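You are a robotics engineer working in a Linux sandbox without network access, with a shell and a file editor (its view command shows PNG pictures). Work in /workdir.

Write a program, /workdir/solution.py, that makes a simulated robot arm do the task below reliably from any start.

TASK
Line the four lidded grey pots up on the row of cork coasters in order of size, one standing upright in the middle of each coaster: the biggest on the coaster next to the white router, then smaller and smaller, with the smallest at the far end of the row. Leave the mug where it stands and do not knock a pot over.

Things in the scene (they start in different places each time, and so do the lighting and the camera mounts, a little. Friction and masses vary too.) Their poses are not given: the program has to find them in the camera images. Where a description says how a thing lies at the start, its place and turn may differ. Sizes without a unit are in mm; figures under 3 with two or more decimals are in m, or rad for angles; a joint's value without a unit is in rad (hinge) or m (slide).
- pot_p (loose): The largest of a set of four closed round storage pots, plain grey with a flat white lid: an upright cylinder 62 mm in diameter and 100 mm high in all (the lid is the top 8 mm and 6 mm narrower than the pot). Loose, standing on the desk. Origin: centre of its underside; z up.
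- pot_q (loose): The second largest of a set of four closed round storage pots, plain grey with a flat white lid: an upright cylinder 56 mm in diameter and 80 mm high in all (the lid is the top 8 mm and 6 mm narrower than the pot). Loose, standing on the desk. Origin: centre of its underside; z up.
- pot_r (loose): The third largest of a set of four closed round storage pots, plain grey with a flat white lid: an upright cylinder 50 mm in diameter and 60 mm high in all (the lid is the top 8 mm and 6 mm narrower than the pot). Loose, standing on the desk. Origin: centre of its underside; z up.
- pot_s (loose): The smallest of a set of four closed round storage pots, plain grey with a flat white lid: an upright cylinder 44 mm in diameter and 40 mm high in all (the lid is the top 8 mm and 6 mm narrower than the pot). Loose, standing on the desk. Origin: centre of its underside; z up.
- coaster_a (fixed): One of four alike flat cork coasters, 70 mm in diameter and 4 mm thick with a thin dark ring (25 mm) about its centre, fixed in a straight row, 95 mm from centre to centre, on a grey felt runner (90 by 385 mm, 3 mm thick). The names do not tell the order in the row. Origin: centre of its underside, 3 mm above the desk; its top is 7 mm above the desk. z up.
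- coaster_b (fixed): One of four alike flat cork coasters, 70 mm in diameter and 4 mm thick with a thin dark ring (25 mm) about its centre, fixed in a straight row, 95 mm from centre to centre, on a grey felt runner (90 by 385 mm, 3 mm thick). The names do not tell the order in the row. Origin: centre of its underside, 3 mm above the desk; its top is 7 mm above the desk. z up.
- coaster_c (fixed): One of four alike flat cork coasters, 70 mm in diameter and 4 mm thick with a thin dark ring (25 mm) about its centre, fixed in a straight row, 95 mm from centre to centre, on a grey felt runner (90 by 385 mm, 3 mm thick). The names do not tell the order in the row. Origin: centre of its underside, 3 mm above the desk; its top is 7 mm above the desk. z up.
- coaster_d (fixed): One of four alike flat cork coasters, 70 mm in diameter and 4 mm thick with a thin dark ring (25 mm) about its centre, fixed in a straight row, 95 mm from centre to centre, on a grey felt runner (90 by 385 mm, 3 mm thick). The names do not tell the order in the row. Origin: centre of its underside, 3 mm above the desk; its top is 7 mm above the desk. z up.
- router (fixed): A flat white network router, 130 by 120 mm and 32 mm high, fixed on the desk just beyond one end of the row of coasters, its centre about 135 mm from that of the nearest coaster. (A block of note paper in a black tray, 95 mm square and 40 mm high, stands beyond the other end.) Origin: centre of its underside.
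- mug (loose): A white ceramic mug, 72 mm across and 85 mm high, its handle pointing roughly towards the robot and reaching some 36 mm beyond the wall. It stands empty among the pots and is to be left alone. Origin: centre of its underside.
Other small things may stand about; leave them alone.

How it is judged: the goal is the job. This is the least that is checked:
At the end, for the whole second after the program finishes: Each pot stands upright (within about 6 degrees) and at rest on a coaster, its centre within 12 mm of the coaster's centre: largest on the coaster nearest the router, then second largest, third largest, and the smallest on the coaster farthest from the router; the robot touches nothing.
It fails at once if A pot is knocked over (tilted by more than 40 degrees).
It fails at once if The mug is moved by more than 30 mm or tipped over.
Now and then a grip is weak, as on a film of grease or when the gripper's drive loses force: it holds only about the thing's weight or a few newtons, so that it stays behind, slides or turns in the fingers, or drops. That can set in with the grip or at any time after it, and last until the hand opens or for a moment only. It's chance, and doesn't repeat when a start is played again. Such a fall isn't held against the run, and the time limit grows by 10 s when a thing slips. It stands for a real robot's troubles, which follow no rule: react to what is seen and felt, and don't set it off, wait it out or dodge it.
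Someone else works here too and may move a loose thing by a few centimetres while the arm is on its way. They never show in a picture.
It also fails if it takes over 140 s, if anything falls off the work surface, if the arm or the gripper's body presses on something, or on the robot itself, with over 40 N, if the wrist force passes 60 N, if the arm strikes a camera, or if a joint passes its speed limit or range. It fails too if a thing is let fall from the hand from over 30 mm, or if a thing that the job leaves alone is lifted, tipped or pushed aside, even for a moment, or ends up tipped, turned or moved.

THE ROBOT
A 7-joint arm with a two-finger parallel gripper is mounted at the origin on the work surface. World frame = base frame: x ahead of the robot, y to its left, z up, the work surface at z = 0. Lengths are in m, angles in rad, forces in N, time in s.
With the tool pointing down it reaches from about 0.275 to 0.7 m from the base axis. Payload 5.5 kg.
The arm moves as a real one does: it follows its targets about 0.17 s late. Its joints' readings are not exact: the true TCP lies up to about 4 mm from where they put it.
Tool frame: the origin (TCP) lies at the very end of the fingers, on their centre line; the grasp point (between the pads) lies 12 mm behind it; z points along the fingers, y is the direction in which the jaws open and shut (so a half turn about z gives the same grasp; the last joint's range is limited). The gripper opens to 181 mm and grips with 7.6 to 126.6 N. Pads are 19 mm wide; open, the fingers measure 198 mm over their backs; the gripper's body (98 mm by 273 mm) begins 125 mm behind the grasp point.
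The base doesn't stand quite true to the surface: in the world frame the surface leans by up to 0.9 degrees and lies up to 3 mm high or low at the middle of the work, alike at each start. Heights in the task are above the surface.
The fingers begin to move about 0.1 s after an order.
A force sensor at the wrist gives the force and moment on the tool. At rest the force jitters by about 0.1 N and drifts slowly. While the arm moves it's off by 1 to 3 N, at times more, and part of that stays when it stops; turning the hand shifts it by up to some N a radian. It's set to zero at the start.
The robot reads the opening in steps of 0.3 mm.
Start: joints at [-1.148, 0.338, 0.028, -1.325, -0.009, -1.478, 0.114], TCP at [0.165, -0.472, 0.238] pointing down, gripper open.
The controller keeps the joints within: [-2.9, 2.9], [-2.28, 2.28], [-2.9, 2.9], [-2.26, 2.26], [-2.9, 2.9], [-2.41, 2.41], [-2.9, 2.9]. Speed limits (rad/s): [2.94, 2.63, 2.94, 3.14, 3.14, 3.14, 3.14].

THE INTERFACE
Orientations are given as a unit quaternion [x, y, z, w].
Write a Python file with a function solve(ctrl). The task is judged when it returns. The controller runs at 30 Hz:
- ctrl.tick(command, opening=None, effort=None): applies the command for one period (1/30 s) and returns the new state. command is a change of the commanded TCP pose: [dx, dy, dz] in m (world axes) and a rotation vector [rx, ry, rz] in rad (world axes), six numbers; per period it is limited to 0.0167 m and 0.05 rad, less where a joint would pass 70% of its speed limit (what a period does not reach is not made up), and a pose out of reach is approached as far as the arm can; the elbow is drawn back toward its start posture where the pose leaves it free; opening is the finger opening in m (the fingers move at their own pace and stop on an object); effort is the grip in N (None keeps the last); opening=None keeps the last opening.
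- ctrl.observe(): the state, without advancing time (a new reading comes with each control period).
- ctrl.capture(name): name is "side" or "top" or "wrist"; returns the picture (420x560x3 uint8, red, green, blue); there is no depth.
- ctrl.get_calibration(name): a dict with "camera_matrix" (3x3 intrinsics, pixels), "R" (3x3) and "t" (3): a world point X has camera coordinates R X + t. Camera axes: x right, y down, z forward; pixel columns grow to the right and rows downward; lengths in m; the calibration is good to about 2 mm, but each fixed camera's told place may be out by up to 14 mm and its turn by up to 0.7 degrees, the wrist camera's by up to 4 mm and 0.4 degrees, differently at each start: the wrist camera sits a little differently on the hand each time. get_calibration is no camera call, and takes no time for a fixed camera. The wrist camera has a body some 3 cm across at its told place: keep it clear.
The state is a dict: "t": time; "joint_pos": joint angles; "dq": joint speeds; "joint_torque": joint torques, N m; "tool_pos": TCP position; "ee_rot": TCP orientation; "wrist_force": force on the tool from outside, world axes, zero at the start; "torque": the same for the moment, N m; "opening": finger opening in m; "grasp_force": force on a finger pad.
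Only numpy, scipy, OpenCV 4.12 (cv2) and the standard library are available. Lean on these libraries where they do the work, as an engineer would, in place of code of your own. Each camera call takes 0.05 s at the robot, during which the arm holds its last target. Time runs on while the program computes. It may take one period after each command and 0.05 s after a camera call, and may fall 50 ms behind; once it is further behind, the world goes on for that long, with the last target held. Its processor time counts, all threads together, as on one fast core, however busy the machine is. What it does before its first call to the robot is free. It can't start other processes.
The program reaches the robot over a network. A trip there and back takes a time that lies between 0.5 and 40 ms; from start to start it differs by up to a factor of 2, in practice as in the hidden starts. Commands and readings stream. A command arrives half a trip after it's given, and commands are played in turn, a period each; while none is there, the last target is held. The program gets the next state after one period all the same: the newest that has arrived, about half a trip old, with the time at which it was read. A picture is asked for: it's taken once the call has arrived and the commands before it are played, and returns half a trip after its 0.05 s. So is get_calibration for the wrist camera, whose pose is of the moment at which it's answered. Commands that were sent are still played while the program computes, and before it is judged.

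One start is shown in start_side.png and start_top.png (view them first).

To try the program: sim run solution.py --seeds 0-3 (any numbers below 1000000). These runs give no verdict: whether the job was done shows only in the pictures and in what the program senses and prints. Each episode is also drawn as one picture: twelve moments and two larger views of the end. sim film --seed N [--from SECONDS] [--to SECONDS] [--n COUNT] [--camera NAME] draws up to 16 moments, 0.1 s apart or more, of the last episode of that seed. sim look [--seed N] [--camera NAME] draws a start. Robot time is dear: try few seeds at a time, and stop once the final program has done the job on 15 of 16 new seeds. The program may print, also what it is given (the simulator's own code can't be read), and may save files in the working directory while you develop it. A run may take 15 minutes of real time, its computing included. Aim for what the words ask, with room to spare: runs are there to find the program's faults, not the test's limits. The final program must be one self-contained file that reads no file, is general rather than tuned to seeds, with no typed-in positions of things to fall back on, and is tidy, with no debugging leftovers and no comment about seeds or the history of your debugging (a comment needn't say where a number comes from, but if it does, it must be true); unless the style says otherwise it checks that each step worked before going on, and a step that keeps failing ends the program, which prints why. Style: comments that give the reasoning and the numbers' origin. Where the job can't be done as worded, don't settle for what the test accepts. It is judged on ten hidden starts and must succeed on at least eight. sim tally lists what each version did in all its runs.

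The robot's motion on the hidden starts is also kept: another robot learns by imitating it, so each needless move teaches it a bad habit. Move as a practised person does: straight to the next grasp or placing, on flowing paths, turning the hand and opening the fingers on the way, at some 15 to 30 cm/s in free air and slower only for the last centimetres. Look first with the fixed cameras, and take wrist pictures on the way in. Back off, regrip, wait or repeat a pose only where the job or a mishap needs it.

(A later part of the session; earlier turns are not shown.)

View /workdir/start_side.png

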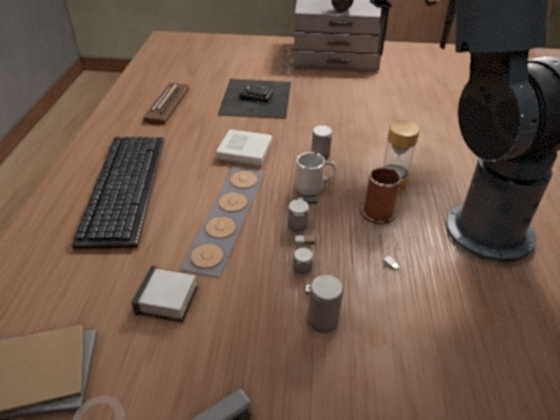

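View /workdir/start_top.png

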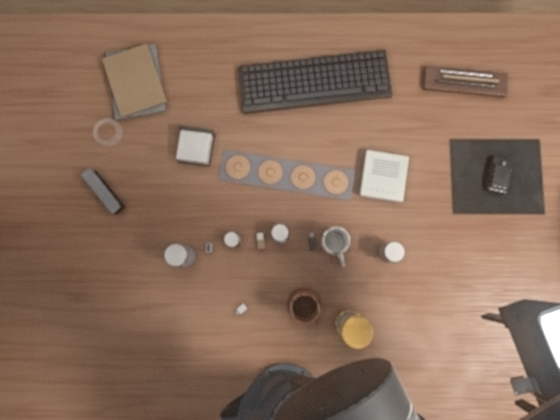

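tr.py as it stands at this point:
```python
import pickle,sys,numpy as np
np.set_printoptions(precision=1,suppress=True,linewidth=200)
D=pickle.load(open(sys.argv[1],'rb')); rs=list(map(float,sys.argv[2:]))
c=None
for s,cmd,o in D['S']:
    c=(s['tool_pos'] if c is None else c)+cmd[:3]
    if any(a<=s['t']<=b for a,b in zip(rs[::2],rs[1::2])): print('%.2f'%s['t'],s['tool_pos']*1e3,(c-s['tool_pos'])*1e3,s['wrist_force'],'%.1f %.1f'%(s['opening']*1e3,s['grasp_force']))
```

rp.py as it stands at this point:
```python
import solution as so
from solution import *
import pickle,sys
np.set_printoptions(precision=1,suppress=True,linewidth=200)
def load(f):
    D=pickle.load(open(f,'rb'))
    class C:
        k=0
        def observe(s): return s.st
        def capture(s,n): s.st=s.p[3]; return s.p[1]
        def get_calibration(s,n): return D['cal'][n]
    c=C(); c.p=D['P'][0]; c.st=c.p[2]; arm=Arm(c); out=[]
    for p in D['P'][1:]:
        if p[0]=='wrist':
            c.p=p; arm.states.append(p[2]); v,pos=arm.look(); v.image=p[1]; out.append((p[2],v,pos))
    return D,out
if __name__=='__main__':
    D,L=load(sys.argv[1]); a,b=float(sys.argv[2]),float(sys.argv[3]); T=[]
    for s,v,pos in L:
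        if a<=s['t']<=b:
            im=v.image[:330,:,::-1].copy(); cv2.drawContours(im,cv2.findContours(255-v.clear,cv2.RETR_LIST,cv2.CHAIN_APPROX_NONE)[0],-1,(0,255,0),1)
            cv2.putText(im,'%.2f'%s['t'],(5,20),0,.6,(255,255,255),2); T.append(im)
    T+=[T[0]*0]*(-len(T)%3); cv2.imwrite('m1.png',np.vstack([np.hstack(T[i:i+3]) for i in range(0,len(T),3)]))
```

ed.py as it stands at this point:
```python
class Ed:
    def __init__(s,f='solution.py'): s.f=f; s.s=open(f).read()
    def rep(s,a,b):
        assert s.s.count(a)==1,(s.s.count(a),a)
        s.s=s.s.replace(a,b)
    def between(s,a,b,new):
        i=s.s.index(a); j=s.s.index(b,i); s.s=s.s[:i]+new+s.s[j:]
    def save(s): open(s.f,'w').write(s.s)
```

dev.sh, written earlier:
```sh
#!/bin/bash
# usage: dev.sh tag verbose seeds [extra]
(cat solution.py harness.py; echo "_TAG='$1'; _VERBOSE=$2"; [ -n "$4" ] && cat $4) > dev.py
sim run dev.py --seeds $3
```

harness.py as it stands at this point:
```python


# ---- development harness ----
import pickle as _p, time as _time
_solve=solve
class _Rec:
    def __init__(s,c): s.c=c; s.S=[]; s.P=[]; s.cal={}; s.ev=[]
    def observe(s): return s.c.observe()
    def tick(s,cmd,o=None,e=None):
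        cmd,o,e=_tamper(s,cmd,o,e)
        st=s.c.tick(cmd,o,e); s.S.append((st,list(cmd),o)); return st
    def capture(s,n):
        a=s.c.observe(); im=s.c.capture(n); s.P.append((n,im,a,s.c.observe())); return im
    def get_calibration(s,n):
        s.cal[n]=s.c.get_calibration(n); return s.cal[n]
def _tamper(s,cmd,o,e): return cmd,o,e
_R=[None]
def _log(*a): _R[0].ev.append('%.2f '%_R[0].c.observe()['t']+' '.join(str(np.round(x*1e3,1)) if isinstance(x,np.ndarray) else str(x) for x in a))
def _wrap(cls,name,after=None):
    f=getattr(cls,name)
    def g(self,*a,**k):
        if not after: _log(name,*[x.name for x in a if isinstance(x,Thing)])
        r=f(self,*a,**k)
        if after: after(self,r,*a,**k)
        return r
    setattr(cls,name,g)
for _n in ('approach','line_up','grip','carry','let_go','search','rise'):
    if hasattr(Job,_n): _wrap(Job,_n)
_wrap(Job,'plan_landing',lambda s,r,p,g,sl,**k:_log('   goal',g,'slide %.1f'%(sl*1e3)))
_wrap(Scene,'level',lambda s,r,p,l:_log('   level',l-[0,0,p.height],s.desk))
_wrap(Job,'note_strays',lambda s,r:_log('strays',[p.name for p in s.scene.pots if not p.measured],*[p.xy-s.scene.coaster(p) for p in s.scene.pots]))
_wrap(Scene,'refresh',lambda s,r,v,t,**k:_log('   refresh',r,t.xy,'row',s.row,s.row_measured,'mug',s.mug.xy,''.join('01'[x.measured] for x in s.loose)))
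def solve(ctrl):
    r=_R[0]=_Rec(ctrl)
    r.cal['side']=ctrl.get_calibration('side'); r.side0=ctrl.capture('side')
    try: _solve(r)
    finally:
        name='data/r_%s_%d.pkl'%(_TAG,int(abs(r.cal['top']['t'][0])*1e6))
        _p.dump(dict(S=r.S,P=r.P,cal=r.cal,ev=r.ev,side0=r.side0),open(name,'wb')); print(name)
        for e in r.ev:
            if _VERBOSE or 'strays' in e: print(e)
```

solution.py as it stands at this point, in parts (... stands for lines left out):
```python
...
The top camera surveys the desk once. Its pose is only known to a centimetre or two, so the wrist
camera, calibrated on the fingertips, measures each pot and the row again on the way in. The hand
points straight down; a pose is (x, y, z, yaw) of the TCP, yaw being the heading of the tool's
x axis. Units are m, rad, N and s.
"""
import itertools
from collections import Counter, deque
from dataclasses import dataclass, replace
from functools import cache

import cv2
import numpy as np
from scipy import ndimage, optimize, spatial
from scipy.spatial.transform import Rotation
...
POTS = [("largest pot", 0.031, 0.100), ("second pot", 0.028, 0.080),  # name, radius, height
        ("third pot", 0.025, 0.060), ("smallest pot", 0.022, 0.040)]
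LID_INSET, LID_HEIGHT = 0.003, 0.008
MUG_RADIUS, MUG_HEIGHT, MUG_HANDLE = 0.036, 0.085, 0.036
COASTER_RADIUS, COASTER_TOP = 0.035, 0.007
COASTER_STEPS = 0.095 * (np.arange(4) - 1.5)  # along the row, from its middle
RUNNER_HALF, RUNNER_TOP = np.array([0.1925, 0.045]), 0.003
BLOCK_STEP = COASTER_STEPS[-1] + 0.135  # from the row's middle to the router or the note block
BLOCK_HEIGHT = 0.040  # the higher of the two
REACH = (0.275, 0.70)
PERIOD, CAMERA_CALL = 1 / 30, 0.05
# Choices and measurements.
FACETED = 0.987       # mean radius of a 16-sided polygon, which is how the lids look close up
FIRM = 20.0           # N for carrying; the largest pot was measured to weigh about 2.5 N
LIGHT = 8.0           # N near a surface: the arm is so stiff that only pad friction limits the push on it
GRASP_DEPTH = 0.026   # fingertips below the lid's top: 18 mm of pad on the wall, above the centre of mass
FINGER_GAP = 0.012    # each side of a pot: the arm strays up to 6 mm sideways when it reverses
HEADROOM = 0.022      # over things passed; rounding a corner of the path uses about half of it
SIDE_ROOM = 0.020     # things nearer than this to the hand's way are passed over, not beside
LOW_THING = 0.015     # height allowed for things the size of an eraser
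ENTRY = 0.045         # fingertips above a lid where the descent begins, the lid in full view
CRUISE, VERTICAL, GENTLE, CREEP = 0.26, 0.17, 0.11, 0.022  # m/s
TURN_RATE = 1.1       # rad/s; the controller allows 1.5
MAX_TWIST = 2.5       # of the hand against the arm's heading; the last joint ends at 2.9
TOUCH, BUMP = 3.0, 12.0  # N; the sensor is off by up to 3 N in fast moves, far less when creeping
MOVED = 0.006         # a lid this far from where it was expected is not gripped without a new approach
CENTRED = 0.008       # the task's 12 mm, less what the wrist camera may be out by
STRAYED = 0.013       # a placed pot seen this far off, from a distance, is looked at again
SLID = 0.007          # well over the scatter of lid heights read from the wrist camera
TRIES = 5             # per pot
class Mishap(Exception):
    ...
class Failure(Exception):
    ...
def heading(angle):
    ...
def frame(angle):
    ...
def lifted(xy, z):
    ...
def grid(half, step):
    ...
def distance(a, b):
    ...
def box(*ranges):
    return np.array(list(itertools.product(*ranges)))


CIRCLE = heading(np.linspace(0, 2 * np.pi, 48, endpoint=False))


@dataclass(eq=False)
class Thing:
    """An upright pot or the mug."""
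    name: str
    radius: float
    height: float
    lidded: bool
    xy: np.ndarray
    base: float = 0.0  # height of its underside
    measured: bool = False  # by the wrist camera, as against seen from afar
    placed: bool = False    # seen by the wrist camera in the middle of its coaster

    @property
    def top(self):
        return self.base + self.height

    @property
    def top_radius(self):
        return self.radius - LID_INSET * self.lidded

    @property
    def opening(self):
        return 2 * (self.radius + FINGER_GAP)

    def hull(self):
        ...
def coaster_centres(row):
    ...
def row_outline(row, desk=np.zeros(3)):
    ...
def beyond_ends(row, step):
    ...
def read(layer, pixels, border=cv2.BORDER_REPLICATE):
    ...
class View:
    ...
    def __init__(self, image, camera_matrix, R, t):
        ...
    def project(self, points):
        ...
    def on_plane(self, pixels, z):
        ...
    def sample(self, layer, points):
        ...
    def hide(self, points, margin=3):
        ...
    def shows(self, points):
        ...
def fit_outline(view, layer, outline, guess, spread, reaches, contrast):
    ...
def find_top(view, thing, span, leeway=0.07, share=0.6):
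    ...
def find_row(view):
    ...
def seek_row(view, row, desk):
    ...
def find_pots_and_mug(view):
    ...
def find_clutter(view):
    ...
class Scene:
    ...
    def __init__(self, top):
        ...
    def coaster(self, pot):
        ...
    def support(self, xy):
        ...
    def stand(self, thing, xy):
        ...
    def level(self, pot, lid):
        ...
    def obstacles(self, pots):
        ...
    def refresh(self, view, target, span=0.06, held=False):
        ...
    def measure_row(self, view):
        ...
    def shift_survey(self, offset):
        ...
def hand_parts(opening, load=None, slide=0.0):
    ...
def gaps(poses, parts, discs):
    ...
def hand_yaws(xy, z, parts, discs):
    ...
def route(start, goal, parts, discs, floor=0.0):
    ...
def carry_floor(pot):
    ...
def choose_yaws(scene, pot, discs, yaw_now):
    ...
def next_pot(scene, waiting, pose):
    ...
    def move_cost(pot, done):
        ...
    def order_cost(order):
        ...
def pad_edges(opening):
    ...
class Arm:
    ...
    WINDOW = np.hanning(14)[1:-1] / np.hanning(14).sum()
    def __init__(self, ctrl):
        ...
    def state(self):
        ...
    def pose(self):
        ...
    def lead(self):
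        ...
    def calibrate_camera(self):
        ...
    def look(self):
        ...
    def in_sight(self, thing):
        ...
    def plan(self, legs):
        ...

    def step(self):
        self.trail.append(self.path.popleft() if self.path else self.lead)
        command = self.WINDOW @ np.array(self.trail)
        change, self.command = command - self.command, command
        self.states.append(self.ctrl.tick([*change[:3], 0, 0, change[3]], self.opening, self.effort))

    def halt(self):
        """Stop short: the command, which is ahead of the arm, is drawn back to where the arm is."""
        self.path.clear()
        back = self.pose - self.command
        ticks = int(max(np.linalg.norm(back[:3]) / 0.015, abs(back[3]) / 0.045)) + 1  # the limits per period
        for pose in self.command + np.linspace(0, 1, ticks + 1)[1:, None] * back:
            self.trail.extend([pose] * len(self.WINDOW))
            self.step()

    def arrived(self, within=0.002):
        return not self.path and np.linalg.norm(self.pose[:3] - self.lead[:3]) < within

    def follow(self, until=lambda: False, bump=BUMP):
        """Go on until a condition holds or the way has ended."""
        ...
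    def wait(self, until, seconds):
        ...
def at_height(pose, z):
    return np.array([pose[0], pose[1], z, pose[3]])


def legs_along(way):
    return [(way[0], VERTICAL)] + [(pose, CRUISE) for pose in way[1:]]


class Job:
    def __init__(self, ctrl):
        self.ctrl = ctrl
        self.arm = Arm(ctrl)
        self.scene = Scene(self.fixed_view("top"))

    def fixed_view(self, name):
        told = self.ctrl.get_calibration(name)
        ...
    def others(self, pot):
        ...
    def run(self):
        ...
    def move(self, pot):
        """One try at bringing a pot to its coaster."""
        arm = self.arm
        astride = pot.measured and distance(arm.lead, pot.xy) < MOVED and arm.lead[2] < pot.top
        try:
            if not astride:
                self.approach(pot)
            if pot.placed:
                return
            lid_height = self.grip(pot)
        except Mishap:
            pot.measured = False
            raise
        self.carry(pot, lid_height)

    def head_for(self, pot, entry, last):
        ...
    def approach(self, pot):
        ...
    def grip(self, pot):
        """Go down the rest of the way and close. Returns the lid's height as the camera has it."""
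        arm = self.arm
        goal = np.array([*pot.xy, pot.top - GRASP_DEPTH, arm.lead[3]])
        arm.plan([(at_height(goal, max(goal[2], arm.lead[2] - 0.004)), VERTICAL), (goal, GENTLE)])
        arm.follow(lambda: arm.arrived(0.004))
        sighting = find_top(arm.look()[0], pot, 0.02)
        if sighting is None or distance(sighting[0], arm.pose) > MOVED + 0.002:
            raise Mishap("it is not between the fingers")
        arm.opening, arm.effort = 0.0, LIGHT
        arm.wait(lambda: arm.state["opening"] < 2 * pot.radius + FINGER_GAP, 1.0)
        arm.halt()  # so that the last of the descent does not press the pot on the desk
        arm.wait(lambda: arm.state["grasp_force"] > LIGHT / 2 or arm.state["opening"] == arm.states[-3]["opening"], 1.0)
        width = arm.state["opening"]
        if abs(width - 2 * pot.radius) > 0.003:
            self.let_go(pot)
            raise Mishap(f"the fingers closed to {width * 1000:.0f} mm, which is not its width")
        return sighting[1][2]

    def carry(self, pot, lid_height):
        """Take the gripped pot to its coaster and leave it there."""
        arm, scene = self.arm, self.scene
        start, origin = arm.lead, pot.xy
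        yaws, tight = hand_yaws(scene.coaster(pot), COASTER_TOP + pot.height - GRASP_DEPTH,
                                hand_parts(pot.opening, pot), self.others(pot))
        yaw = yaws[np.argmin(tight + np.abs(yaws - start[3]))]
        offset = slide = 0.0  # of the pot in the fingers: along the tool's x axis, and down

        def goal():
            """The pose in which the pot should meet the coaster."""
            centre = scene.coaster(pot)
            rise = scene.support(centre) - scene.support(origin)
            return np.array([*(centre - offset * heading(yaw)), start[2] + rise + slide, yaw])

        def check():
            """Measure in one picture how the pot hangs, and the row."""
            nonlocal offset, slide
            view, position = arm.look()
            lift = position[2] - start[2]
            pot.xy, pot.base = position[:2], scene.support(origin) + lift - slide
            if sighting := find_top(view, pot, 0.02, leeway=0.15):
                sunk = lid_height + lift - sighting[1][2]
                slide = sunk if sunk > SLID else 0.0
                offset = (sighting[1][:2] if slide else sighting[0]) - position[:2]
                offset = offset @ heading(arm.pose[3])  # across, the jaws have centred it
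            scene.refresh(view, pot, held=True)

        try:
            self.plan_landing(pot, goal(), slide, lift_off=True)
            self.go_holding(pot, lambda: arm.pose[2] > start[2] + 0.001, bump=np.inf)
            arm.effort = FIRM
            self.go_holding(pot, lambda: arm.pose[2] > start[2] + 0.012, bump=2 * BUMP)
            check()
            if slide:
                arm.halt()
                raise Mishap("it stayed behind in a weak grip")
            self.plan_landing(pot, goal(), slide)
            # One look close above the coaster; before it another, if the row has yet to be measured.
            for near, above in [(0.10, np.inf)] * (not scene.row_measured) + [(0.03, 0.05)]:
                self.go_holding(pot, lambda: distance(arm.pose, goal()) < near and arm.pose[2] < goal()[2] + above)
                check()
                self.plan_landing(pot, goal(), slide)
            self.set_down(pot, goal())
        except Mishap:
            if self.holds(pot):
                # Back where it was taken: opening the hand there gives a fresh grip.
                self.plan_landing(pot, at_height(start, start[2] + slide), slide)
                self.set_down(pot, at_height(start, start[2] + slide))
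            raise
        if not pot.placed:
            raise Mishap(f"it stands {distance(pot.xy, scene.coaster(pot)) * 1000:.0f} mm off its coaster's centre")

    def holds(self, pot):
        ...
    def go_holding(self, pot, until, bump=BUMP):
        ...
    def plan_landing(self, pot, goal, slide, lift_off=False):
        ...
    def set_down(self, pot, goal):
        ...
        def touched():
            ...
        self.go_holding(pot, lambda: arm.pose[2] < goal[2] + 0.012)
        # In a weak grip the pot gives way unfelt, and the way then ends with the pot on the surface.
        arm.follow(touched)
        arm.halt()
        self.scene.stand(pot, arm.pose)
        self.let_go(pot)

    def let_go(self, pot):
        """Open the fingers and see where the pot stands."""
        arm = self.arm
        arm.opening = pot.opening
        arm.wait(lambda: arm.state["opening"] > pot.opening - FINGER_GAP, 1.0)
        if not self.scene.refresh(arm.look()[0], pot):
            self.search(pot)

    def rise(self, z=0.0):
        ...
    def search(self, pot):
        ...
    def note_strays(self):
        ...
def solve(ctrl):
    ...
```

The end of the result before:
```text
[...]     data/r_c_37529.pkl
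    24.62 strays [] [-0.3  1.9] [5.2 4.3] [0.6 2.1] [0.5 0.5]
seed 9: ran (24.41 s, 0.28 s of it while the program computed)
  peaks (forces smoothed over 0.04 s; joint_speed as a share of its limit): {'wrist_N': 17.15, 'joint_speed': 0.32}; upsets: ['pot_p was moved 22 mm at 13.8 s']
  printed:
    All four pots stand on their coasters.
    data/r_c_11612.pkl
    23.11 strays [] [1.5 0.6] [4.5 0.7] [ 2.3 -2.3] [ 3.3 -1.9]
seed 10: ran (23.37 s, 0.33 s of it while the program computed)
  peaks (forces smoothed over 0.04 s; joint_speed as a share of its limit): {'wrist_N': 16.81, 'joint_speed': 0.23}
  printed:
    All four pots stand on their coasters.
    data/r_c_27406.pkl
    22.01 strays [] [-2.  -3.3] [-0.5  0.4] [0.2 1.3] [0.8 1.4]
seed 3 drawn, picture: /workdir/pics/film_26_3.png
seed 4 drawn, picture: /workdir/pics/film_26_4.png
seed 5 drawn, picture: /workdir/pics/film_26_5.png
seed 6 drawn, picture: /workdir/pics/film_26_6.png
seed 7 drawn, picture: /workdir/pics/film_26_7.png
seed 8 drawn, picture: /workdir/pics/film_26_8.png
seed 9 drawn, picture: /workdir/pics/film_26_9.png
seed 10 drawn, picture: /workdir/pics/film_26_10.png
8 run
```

```bash
cd /workdir; for f in 6114 1168 8319; do python3 -c "
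import pickle
D=pickle.load(open('data/r_c_$f.pkl','rb')); ev=D['ev']
k=[i for i,e in enumerate(ev) if 'slide' in e and 'slide 0.0' not in e][0]
print(*ev[k-7:k+8],sep='\n')"; done; python3 tr.py data/r_c_6114.pkl 3.1 4.2; python3 tr.py data/r_c_1168.pkl 9.3 9.9
python3 - <<'E'
from rp import *
T=[]
for f,ts in (('6114',(2.9,3.7)),('1168',(8.6,9.4)),('8319',(20.3,21.1))):
    D,L=load(f'data/r_c_{f}.pkl')
    for t in ts:
        s,v,pos=min(L,key=lambda l:abs(l[0]['t']-t)); print(s['t'],pos*1e3)
        T.append(cv2.resize(v.image[170:320,200:370,::-1],None,fx=3.5,fy=3.5,interpolation=cv2.INTER_CUBIC))
cv2.imwrite('m1.png',np.hstack([np.vstack(T[i:i+2]) for i in range(0,len(T),2)]))
E
```

View /workdir/m1.png

```text
3.12 [ 390.  -247.1   14.7] [ 0.4  0.5 -0.9] [-0.2 -0.  -0.5] 68.2 0.0
3.16 [ 390.2 -247.1   14.7] [ 0.2  0.5 -0.9] [ 0.  -0.3 -0.5] 65.6 0.0
3.19 [ 390.3 -247.1   14.7] [ 0.1  0.4 -1. ] [ 0.1 -0.2 -0.4] 60.5 0.0
3.23 [ 390.4 -247.    14.8] [ 0.   0.4 -1. ] [ 0.3 -0.5  0.1] 54.4 0.0
3.26 [ 390.3 -247.    14.7] [ 0.1 -0.1  0. ] [ 0.3 -0.4 -0. ] 48.0 0.0
3.29 [ 390.1 -246.9   14.7] [ 0.3 -0.2  0.1] [ 1.2 -0.7  2.7] 43.8 8.0
3.33 [ 389.9 -246.9   14.6] [ 0.4 -0.2  0.2] [ 2.3 -0.5  8. ] 43.8 8.0
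3.36 [ 389.7 -246.8   14.6] [ 0.6 -0.2  0.3] [ 2.7 -0.9 10. ] 43.8 8.0
3.39 [ 389.5 -246.8   14.6] [ 0.8 -0.2  0.7] [ 2.4 -0.8 10. ] 43.8 8.0
3.42 [ 389.3 -246.8   14.6] [ 1.  -0.3  1.5] [ 2.1 -0.5  8.6] 43.8 8.0
3.46 [ 389.1 -246.7   14.6] [ 1.3 -0.3  2.8] [ 0.6 -0.8  0.7] 43.8 8.0
3.49 [ 388.9 -246.6   14.6] [ 1.4 -0.4  4.7] [ 0.9 -0.7  0.2] 43.8 4.3
3.52 [ 388.7 -246.6   14.7] [ 1.6 -0.5  7.2] [ 1.1 -0.9 -0.7] 43.8 3.7
3.56 [ 387.8 -246.2   14.8] [ 2.5 -0.9 10.4] [-0.3 -0.1 -0.9] 43.8 3.6
3.59 [ 386.7 -245.6   15.2] [ 3.8 -1.4 13.9] [-0.4  0.  -0.9] 43.8 3.5
3.62 [ 385.9 -245.2   16.1] [ 5.1 -1.8 17.2] [-0.3 -0.3 -2.1] 43.8 3.5
3.66 [ 385.6 -245.    17.7] [ 6.4 -1.7 19.7] [-0.2 -0.3 -1.8] 43.8 3.5
3.69 [ 385.8 -245.1   20.2] [ 8.2 -1.3 21.1] [-0.3  0.2 -1.7] 43.8 3.5
3.73 [ 386.6 -245.4   23.6] [10.6 -0.6 21.1] [-0.5  0.3 -1.1] 43.8 3.5
3.76 [ 387.9 -245.7   27.5] [13.8  0.5 19.7] [-1.  -0.  -1.1] 43.8 3.5
3.84 [ 394.3 -246.6   38.3] [2.2 0.9 2.4] [ 0.2 -0.2  0.6] 37.4 3.1
3.88 [ 397.5 -247.1   41.6] [-6.2  1.  -7.5] [0.6 0.3 2.1] 29.1 0.0
3.91 [ 399.6 -247.5   43.2] [-8.4  1.4 -9.1] [ 4.6 -0.9  3.2] 15.4 0.0
3.94 [ 399.8 -247.2   43.3] [-8.6  1.1 -9.3] [ 1.1 -0.2  1.1] 7.7 0.0
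3.98 [ 399.9 -247.2   42.9] [-8.9  1.1 -9.4] [ 1.  -0.6  0.9] 3.8 0.0
4.01 [ 399.6 -247.5   42.1] [-9.   1.5 -9.2] [ 1.3 -0.8  0.4] 1.9 0.0
4.04 [ 398.5 -247.7   41.1] [-8.4  1.8 -9.2] [ 2.1  1.8 21.2] 1.0 12.6
4.08 [ 398.4 -248.    40.7] [0.1 0.3 0.4] [  7.8  21.  118.8] 0.6 59.9
9.31 [ 463.3 -106.2   54.4] [ 3.8 -0.1 14.2] [-1.1 -0.3 -0.9] 55.7 8.0
9.34 [ 462.  -106.1   55.1] [ 5.5 -0.  17.6] [-0.7  0.5 -1.8] 55.7 8.0
9.38 [ 461.5 -106.    56.7] [ 6.8  0.4 20.3] [-0.9  0.3 -2.3] 55.7 8.0
9.41 [ 461.8 -106.    59.2] [ 8.2  1.4 21.8] [-1.6 -0.6 -3.3] 55.7 10.6
9.44 [ 462.6 -105.9   62.6] [10.1  2.9 21.8] [-2.1 -0.6 -2.2] 55.7 10.6
9.47 [ 463.9 -105.8   66.6] [12.5  5.  20.4] [-2.6 -1.6 -1.6] 55.4 10.6
9.56 [ 469.8 -104.9   77.7] [2.  1.8 2.5] [-0.5 -0.5  0.8] 49.0 10.0
9.59 [ 472.6 -104.5   81.1] [-5.6 -0.8 -7.7] [-1.8 -0.8  4. ] 37.1 0.0
9.62 [ 474.6 -104.3   82.6] [-7.5 -1.  -9.3] [ 4.1 -0.4  3.7] 22.4 0.0
9.66 [ 474.5 -104.1   82.8] [-7.6 -1.2 -9.6] [ 0.8 -0.8  2.6] 11.2 0.0
9.69 [ 474.5 -104.1   82.1] [-7.8 -1.2 -9.4] [-0.1 -0.9  0.7] 5.4 0.0
9.72 [ 474.2 -104.1   81. ] [-7.8 -1.3 -8.9] [ 1.  -0.3  0.2] 2.9 0.0
9.76 [ 473.5 -104.1   79.7] [-7.6 -1.3 -8.6] [ 2.4  2.4 55.4] 1.6 29.7
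2.975 [ 389.2 -246.8   17. ]
3.7583 [ 387.9 -245.7   27.5]
8.6917 [ 466.  -106.1   55.9]
9.475 [ 463.9 -105.8   66.6]
20.3583 [ 571.3 -243.8   17.7]
21.175 [ 570.7 -242.2   32.3]
Traceback (most recent call last):
  File "<string>", line 4, in <module>
    k=[i for i,e in enumerate(ev) if 'slide' in e and 'slide 0.0' not in e][0]
      ~~~~~~~~~~~~~~~~~~~~~~~~~~~~~~~~~~~~~~~~~~~~~~~~~~~~~~~~~~~~~~~~~~~~~^^^
IndexError: list index out of range
Traceback (most recent call last):
  File "<string>", line 4, in <module>
    k=[i for i,e in enumerate(ev) if 'slide' in e and 'slide 0.0' not in e][0]
      ~~~~~~~~~~~~~~~~~~~~~~~~~~~~~~~~~~~~~~~~~~~~~~~~~~~~~~~~~~~~~~~~~~~~~^^^
IndexError: list index out of range
Traceback (most recent call last):
  File "<string>", line 4, in <module>
    k=[i for i,e in enumerate(ev) if 'slide' in e and 'slide 0.0' not in e][0]
      ~~~~~~~~~~~~~~~~~~~~~~~~~~~~~~~~~~~~~~~~~~~~~~~~~~~~~~~~~~~~~~~~~~~~~^^^
IndexError: list index out of range
```

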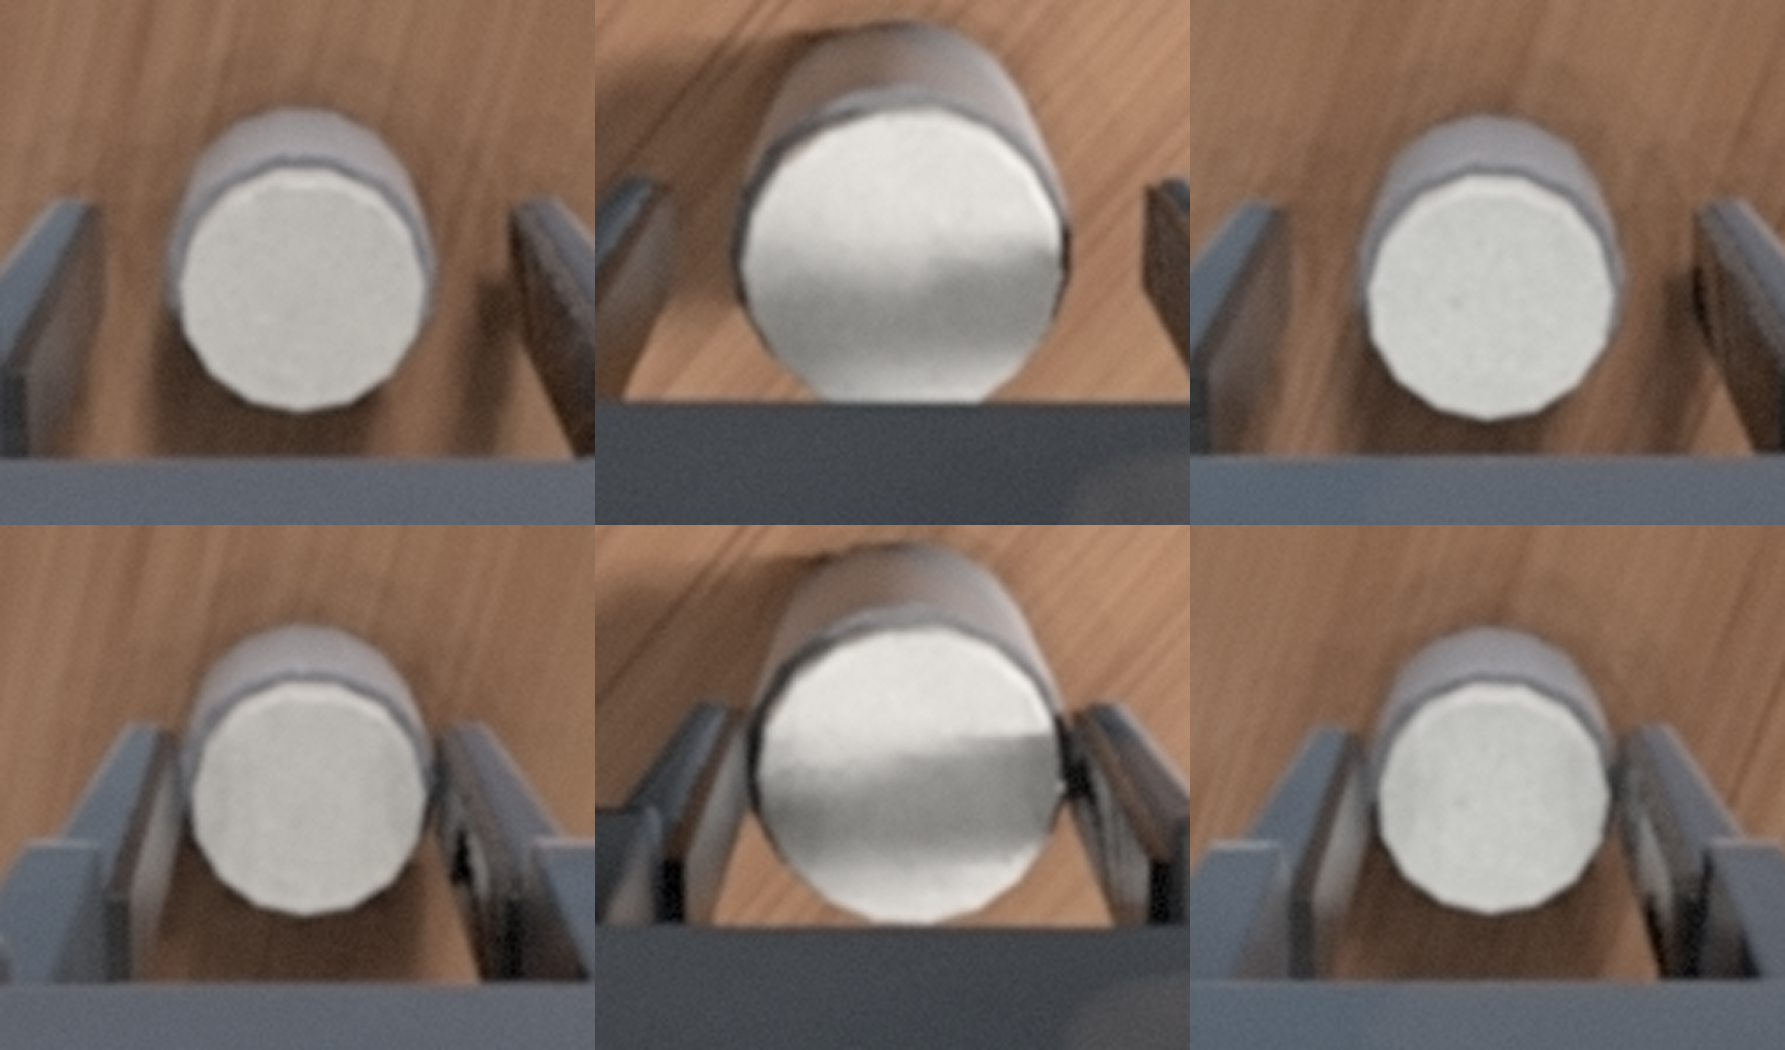

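```bash
cd /workdir; python3 - <<'E'
from ed import Ed
e=Ed(); rep,between=e.rep,e.between
rep("SIDE_ROOM = 0.020     # things nearer than this to the hand's way are passed over, not beside",
    "SIDE_ROOM = 0.028     # things this near the way are passed over, in case they have been moved unseen")
between("    def halt(self)","        ticks = int(max(",'''    def halt(self):
        """Stop short: the command, which is ahead of the arm, is drawn back to where the arm is.

        But never downward, onto something that the hand has just risen from.
        """
        self.path.clear()
        back = self.pose - self.command
        back[2] = max(back[2], 0)
''')
rep('''class Job:
''','''@dataclass
class Hold:
    """How a pot sits in the fingers."""
    pot: Thing
    origin: np.ndarray   # where it stood
    hang: float          # the TCP above its underside, when gripped
    lid: float           # its lid above the TCP at that time, as the camera has it
    width: float         # of the fingers' opening
    offset: float = 0.0  # along the tool's x axis; across, the jaws have centred it
    slide: float = 0.0   # down since it was gripped

    @property
    def by_lid(self):
        return self.width < 2 * self.pot.radius - LID_INSET


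class Job:
''')
rep("            lid_height = self.grip(pot)","            hold = self.grip(pot)")
rep("        self.carry(pot, lid_height)\n",'''        try:
            self.carry(hold)
        except Mishap:
            self.rescue(hold)
            raise
        self.let_go(pot)
        if not pot.placed:
            raise Mishap(f"it stands {distance(pot.xy, self.scene.coaster(pot)) * 1000:.0f} mm off its coaster's centre")
''')
rep('''close. Returns the lid's height as the camera has it."""''','''close."""''')
rep("        return sighting[1][2]\n","        return Hold(pot, pot.xy, arm.pose[2] - pot.base, sighting[1][2] - arm.pose[2], width)\n")
between("    def carry(self","    def let_go(self",'''    def carry(self, hold):
        """Take a gripped pot to its coaster, until the coaster bears it."""
        arm, scene, pot = self.arm, self.scene, hold.pot
        start, yaw = arm.lead, self.yaw_on_coaster(pot)

        def goal():
            return self.rest_pose(hold, scene.coaster(pot), yaw)

        def weak():
            return arm.state["grasp_force"] < 0.75 * arm.effort

        # The first centimetre shows whether the pot comes along. Until it is off the desk, the
        # wrist force changes by as much as the pads' friction, which is no bump.
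        self.plan_landing(hold, goal(), lift_off=True)
        self.go_holding(hold, lambda: arm.pose[2] > start[2] + 0.001 or weak(), bump=np.inf)
        if not weak():
            arm.effort = FIRM
            self.go_holding(hold, lambda: arm.pose[2] > start[2] + 0.012, bump=2 * BUMP)
            self.inspect(hold)
        if weak() or hold.slide:
            raise Mishap("the grip is too weak to lift it")
        self.plan_landing(hold, goal())
        # One look close above the coaster; before it another, if the row has yet to be measured.
        for near, above in [(0.10, np.inf)] * (not scene.row_measured) + [(0.03, 0.05)]:
            self.go_holding(hold, lambda: distance(arm.pose, goal()) < near and arm.pose[2] < goal()[2] + above)
            self.inspect(hold)
            self.plan_landing(hold, goal())
        self.land(hold, goal())

    def rescue(self, hold):
        """After a slip or a bump: set the pot down if it is still held, else find where it fell.

        Either way the hand opens, which gives a fresh grip.
        """
        arm, scene, pot = self.arm, self.scene, hold.pot
        for _ in range(3):
            arm.halt()
            arm.wait(lambda: False, 0.3)  # for the arm, the fingers and a falling pot to come to rest
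            hold.width = arm.state["opening"]
            if hold.width < 2 * pot.top_radius - 0.004:
                scene.stand(pot, arm.pose)
                return self.search(pot)
            self.inspect(hold)
            if distance(arm.pose, hold.origin) < distance(arm.pose, scene.coaster(pot)):
                goal = self.rest_pose(hold, hold.origin, arm.lead[3])
            else:
                goal = self.rest_pose(hold, scene.coaster(pot), self.yaw_on_coaster(pot))
            self.plan_landing(hold, goal)
            with suppress(Mishap):
                self.land(hold, goal)
                return self.let_go(pot)
        raise Failure(f"the {pot.name} cannot be set down")

    def yaw_on_coaster(self, pot):
        yaws, tight = hand_yaws(self.scene.coaster(pot), COASTER_TOP + pot.height - GRASP_DEPTH,
                                hand_parts(pot.opening, pot), self.others(pot))
        return yaws[np.argmin(tight + np.abs(yaws - self.arm.lead[3]))]

    def rest_pose(self, hold, xy, yaw):
        """The pose in which the held pot should meet the surface at a place."""
        return np.array([*(xy - hold.offset * heading(yaw)), self.scene.support(xy) + hold.hang + hold.slide, yaw])

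    def inspect(self, hold):
        """Measure in one picture how the pot hangs, and what else is in view."""
        view, position = self.arm.look()
        pot = hold.pot
        pot.xy, pot.base = position[:2], position[2] - hold.hang - hold.slide
        if sighting := find_top(view, pot, 0.02, leeway=0.15):
            sunk = position[2] + hold.lid - sighting[1][2]
            hold.slide = sunk if sunk > SLID else 0.0
            centre = sighting[1][:2] if hold.slide else sighting[0]
            hold.offset = (centre - position[:2]) @ heading(self.arm.pose[3])
        if hold.by_lid:
            hold.slide = max(hold.slide, pot.height - LID_HEIGHT - hold.hang)
        self.scene.refresh(view, pot, held=True)

    def go_holding(self, hold, until, bump=BUMP):
        """Follow the way. The fingers close further once a sliding pot's shoulder has passed them."""
        def slipped():
            return self.arm.state["opening"] < hold.width - 0.002

        self.arm.follow(lambda: until() or slipped(), bump)
        if slipped():
            raise Mishap("it slipped in the fingers")

    def plan_landing(self, hold, goal, lift_off=False):
        """Plan the held pot's way to a goal, creeping through the heights at which it may touch."""
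        arm, pot = self.arm, hold.pot
        legs = [(at_height(arm.lead, arm.lead[2] + 0.015), GENTLE)] if lift_off else []
        if distance(arm.lead, goal) > 2 * MOVED:
            legs += legs_along(route(arm.lead, goal, hand_parts(2 * pot.radius, pot, hold.slide), self.others(pot),
                                     carry_floor(pot) + hold.slide))
        # The surface's height is less sure the farther from where the pot stood. A weak grip gives
        # way unfelt, so the fingertips must end clear of the surface, or of the shoulder if on the lid.
        doubt = min(0.003 + 0.025 * distance(goal, hold.origin), 0.010)
        stop = self.scene.support(goal) + (pot.height - LID_HEIGHT + 0.005 if hold.by_lid else 0.007)
        z = legs[-1][0][2] if legs else arm.lead[2]
        arm.plan(legs + [(at_height(goal, min(z, height)), speed) for height, speed in (
            (goal[2] + 0.040, VERTICAL), (goal[2] + 0.012, GENTLE), (max(goal[2] - doubt, stop), CREEP))])

    def land(self, hold, goal):
        """Go on down until the pot's weight is taken or the planned way ends."""
        arm = self.arm

        def touched():
            push = [state["wrist_force"][2] for state in arm.states]
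            return push[-1] > np.median(push) + TOUCH

        self.go_holding(hold, lambda: distance(arm.pose, goal) < 2 * MOVED and arm.pose[2] < goal[2] + 0.02)
        arm.effort = LIGHT
        self.go_holding(hold, lambda: arm.pose[2] < goal[2] + 0.012)
        self.go_holding(hold, touched)
        arm.halt()
        self.scene.stand(hold.pot, arm.pose)

''')
rep("from dataclasses import","from contextlib import suppress\nfrom dataclasses import")
e.save()
h=Ed('harness.py')
h.rep("lambda s,r,p,g,sl,**k:_log('   goal',g,'slide %.1f'%(sl*1e3)))","lambda s,r,h,g,**k:_log('   goal',g,'slide %.1f off %.1f'%(h.slide*1e3,h.offset*1e3)))")
h.rep("'line_up',","'rescue','land',"); h.save()
E
python3 - <<'E'
import pickle,glob,numpy as np
for f in sorted(glob.glob('data/r_c*')):
    D=pickle.load(open(f,'rb')); ts=[float(e.split()[0]) for e in D['ev'] if ' carry' in e]
    for t in ts:
        p=[p for p in D['P'] if p[2]['t']>t][0]; print('%.1f/%.1f'%(p[2]['grasp_force'],p[3]['grasp_force']),end=' ')
    g=np.array([s['grasp_force'] for s,_,o in D['S'] if o==0]); print(f,np.unique(g.round()))
E
./dev.sh d 0 11-18
```

```text
20.0/20.0 20.0/20.0 20.0/20.0 20.0/20.0 data/r_c_11612.pkl [ 0.  8. 20.]
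20.0/20.0 10.6/8.9 data/r_c_1168.pkl [ 0.  8. 10. 11. 20. 30.]
20.0/20.0 20.0/20.0 20.0/20.0 20.0/20.0 data/r_c_27204.pkl [ 0.  8. 20.]
20.0/20.0 20.0/20.0 20.0/20.0 20.0/20.0 data/r_c_27406.pkl [ 0.  8. 20.]
20.0/20.0 20.0/20.0 20.0/20.0 20.0/20.0 data/r_c_3404.pkl [ 0.  8. 20.]
20.0/20.0 20.0/20.0 20.0/20.0 20.0/20.0 data/r_c_37529.pkl [ 0.  8. 20.]
3.5/15.4 data/r_c_6114.pkl [ 0.  3.  4.  8. 13. 60.]
20.0/20.0 20.0/20.0 20.0/20.0 5.2/4.9 20.0/20.0 data/r_c_8319.pkl [ 0.  1.  4.  5.  6.  7.  8.  9. 12. 20. 48.]
seed 11: ran (25.24 s, 0.39 s of it while the program computed)
  peaks (forces smoothed over 0.04 s; joint_speed as a share of its limit): {'wrist_N': 16.09, 'joint_speed': 0.23}
  printed:
    All four pots stand on their coasters.
    data/r_d_9339.pkl
    23.86 strays [] [0.9 3.3] [0.3 2.1] [1.3 3. ] [ 1.7 -0.2]
seed 12: ran (24.6 s, 0.36 s of it while the program computed)
  peaks (forces smoothed over 0.04 s; joint_speed as a share of its limit): {'wrist_N': 17.67, 'joint_speed': 0.22}
  printed:
    All four pots stand on their coasters.
    data/r_d_6363.pkl
    23.23 strays [] [-0.4 -3.1] [ 0.5 -1.8] [-0.3  3.4] [1. 3.]
seed 13: ran (28.52 s, 0.38 s of it while the program computed)
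  peaks (forces smoothed over 0.04 s; joint_speed as a share of its limit): {'wrist_N': 16.67, 'joint_speed': 0.27}; upsets: ['pot_p was moved 32 mm at 12.5 s']
  printed:
    15.9 s, third pot: the grip is too weak to lift it
    All four pots stand on their coasters.
    data/r_d_10505.pkl
    27.13 strays [] [0.2 0.2] [ 0.6 -0.1] [1.2 2.6] [2.6 3.8]
seed 14: ran (26.15 s, 0.38 s of it while the program computed)
  peaks (forces smoothed over 0.04 s; joint_speed as a share of its limit): {'wrist_N': 15.46, 'joint_speed': 0.28}
  printed:
    All four pots stand on their coasters.
    data/r_d_16949.pkl
    24.78 strays [] [-0.4  0.6] [ 0.8 -0. ] [0.9 0.7] [1.7 1.1]
seed 15: ran (24.84 s, 0.33 s of it while the program computed)
  peaks (forces smoothed over 0.04 s; joint_speed as a share of its limit): {'wrist_N': 16.19, 'joint_speed': 0.35}
  printed:
    All four pots stand on their coasters.
    data/r_d_5007.pkl
    23.48 strays [] [ 0.9 -0.7] [0.9 3. ] [4.6 5.5] [6.5 2.1]
seed 16: ran (23.9 s, 0.33 s of it while the program computed)
  peaks (forces smoothed over 0.04 s; joint_speed as a share of its limit): {'wrist_N': 16.12, 'joint_speed': 0.26}; upsets: ['pot_p was moved 20 mm at 16.6 s']
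  printed:
    All four pots stand on their coasters.
    data/r_d_8481.pkl
    22.53 strays [] [-0.8  1.3] [0.3 0.2] [ 1.  -0.7] [ 1.3 -2.7]
seed 17: ran (26.73 s, 0.36 s of it while the program computed)
  peaks (forces smoothed over 0.04 s; joint_speed as a share of its limit): {'wrist_N': 17.12, 'joint_speed': 0.26}
  printed:
    All four pots stand on their coasters.
    data/r_d_13154.pkl
    25.38 strays [] [0.7 0.6] [0.9 1.4] [0.5 1.4] [0.7 2. ]
seed 18: ran (27.34 s, 0.33 s of it while the program computed)
  peaks (forces smoothed over 0.04 s; joint_speed as a share of its limit): {'wrist_N': 17.0, 'joint_speed': 0.25}; upsets: ['pot_p was moved 35 mm at 5.6 s']
  printed:
    All four pots stand on their coasters.
    data/r_d_795.pkl
    25.98 strays [] [-0.3  1.3] [1.2 1.6] [3.7 2.6] [3.1 2.9]
seed 11 drawn, picture: /workdir/pics/film_34_11.png
seed 12 drawn, picture: /workdir/pics/film_34_12.png
seed 13 drawn, picture: /workdir/pics/film_34_13.png
seed 14 drawn, picture: /workdir/pics/film_34_14.png
seed 15 drawn, picture: /workdir/pics/film_34_15.png
seed 16 drawn, picture: /workdir/pics/film_34_16.png
seed 17 drawn, picture: /workdir/pics/film_34_17.png
seed 18 drawn, picture: /workdir/pics/film_34_18.png
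8 run
```

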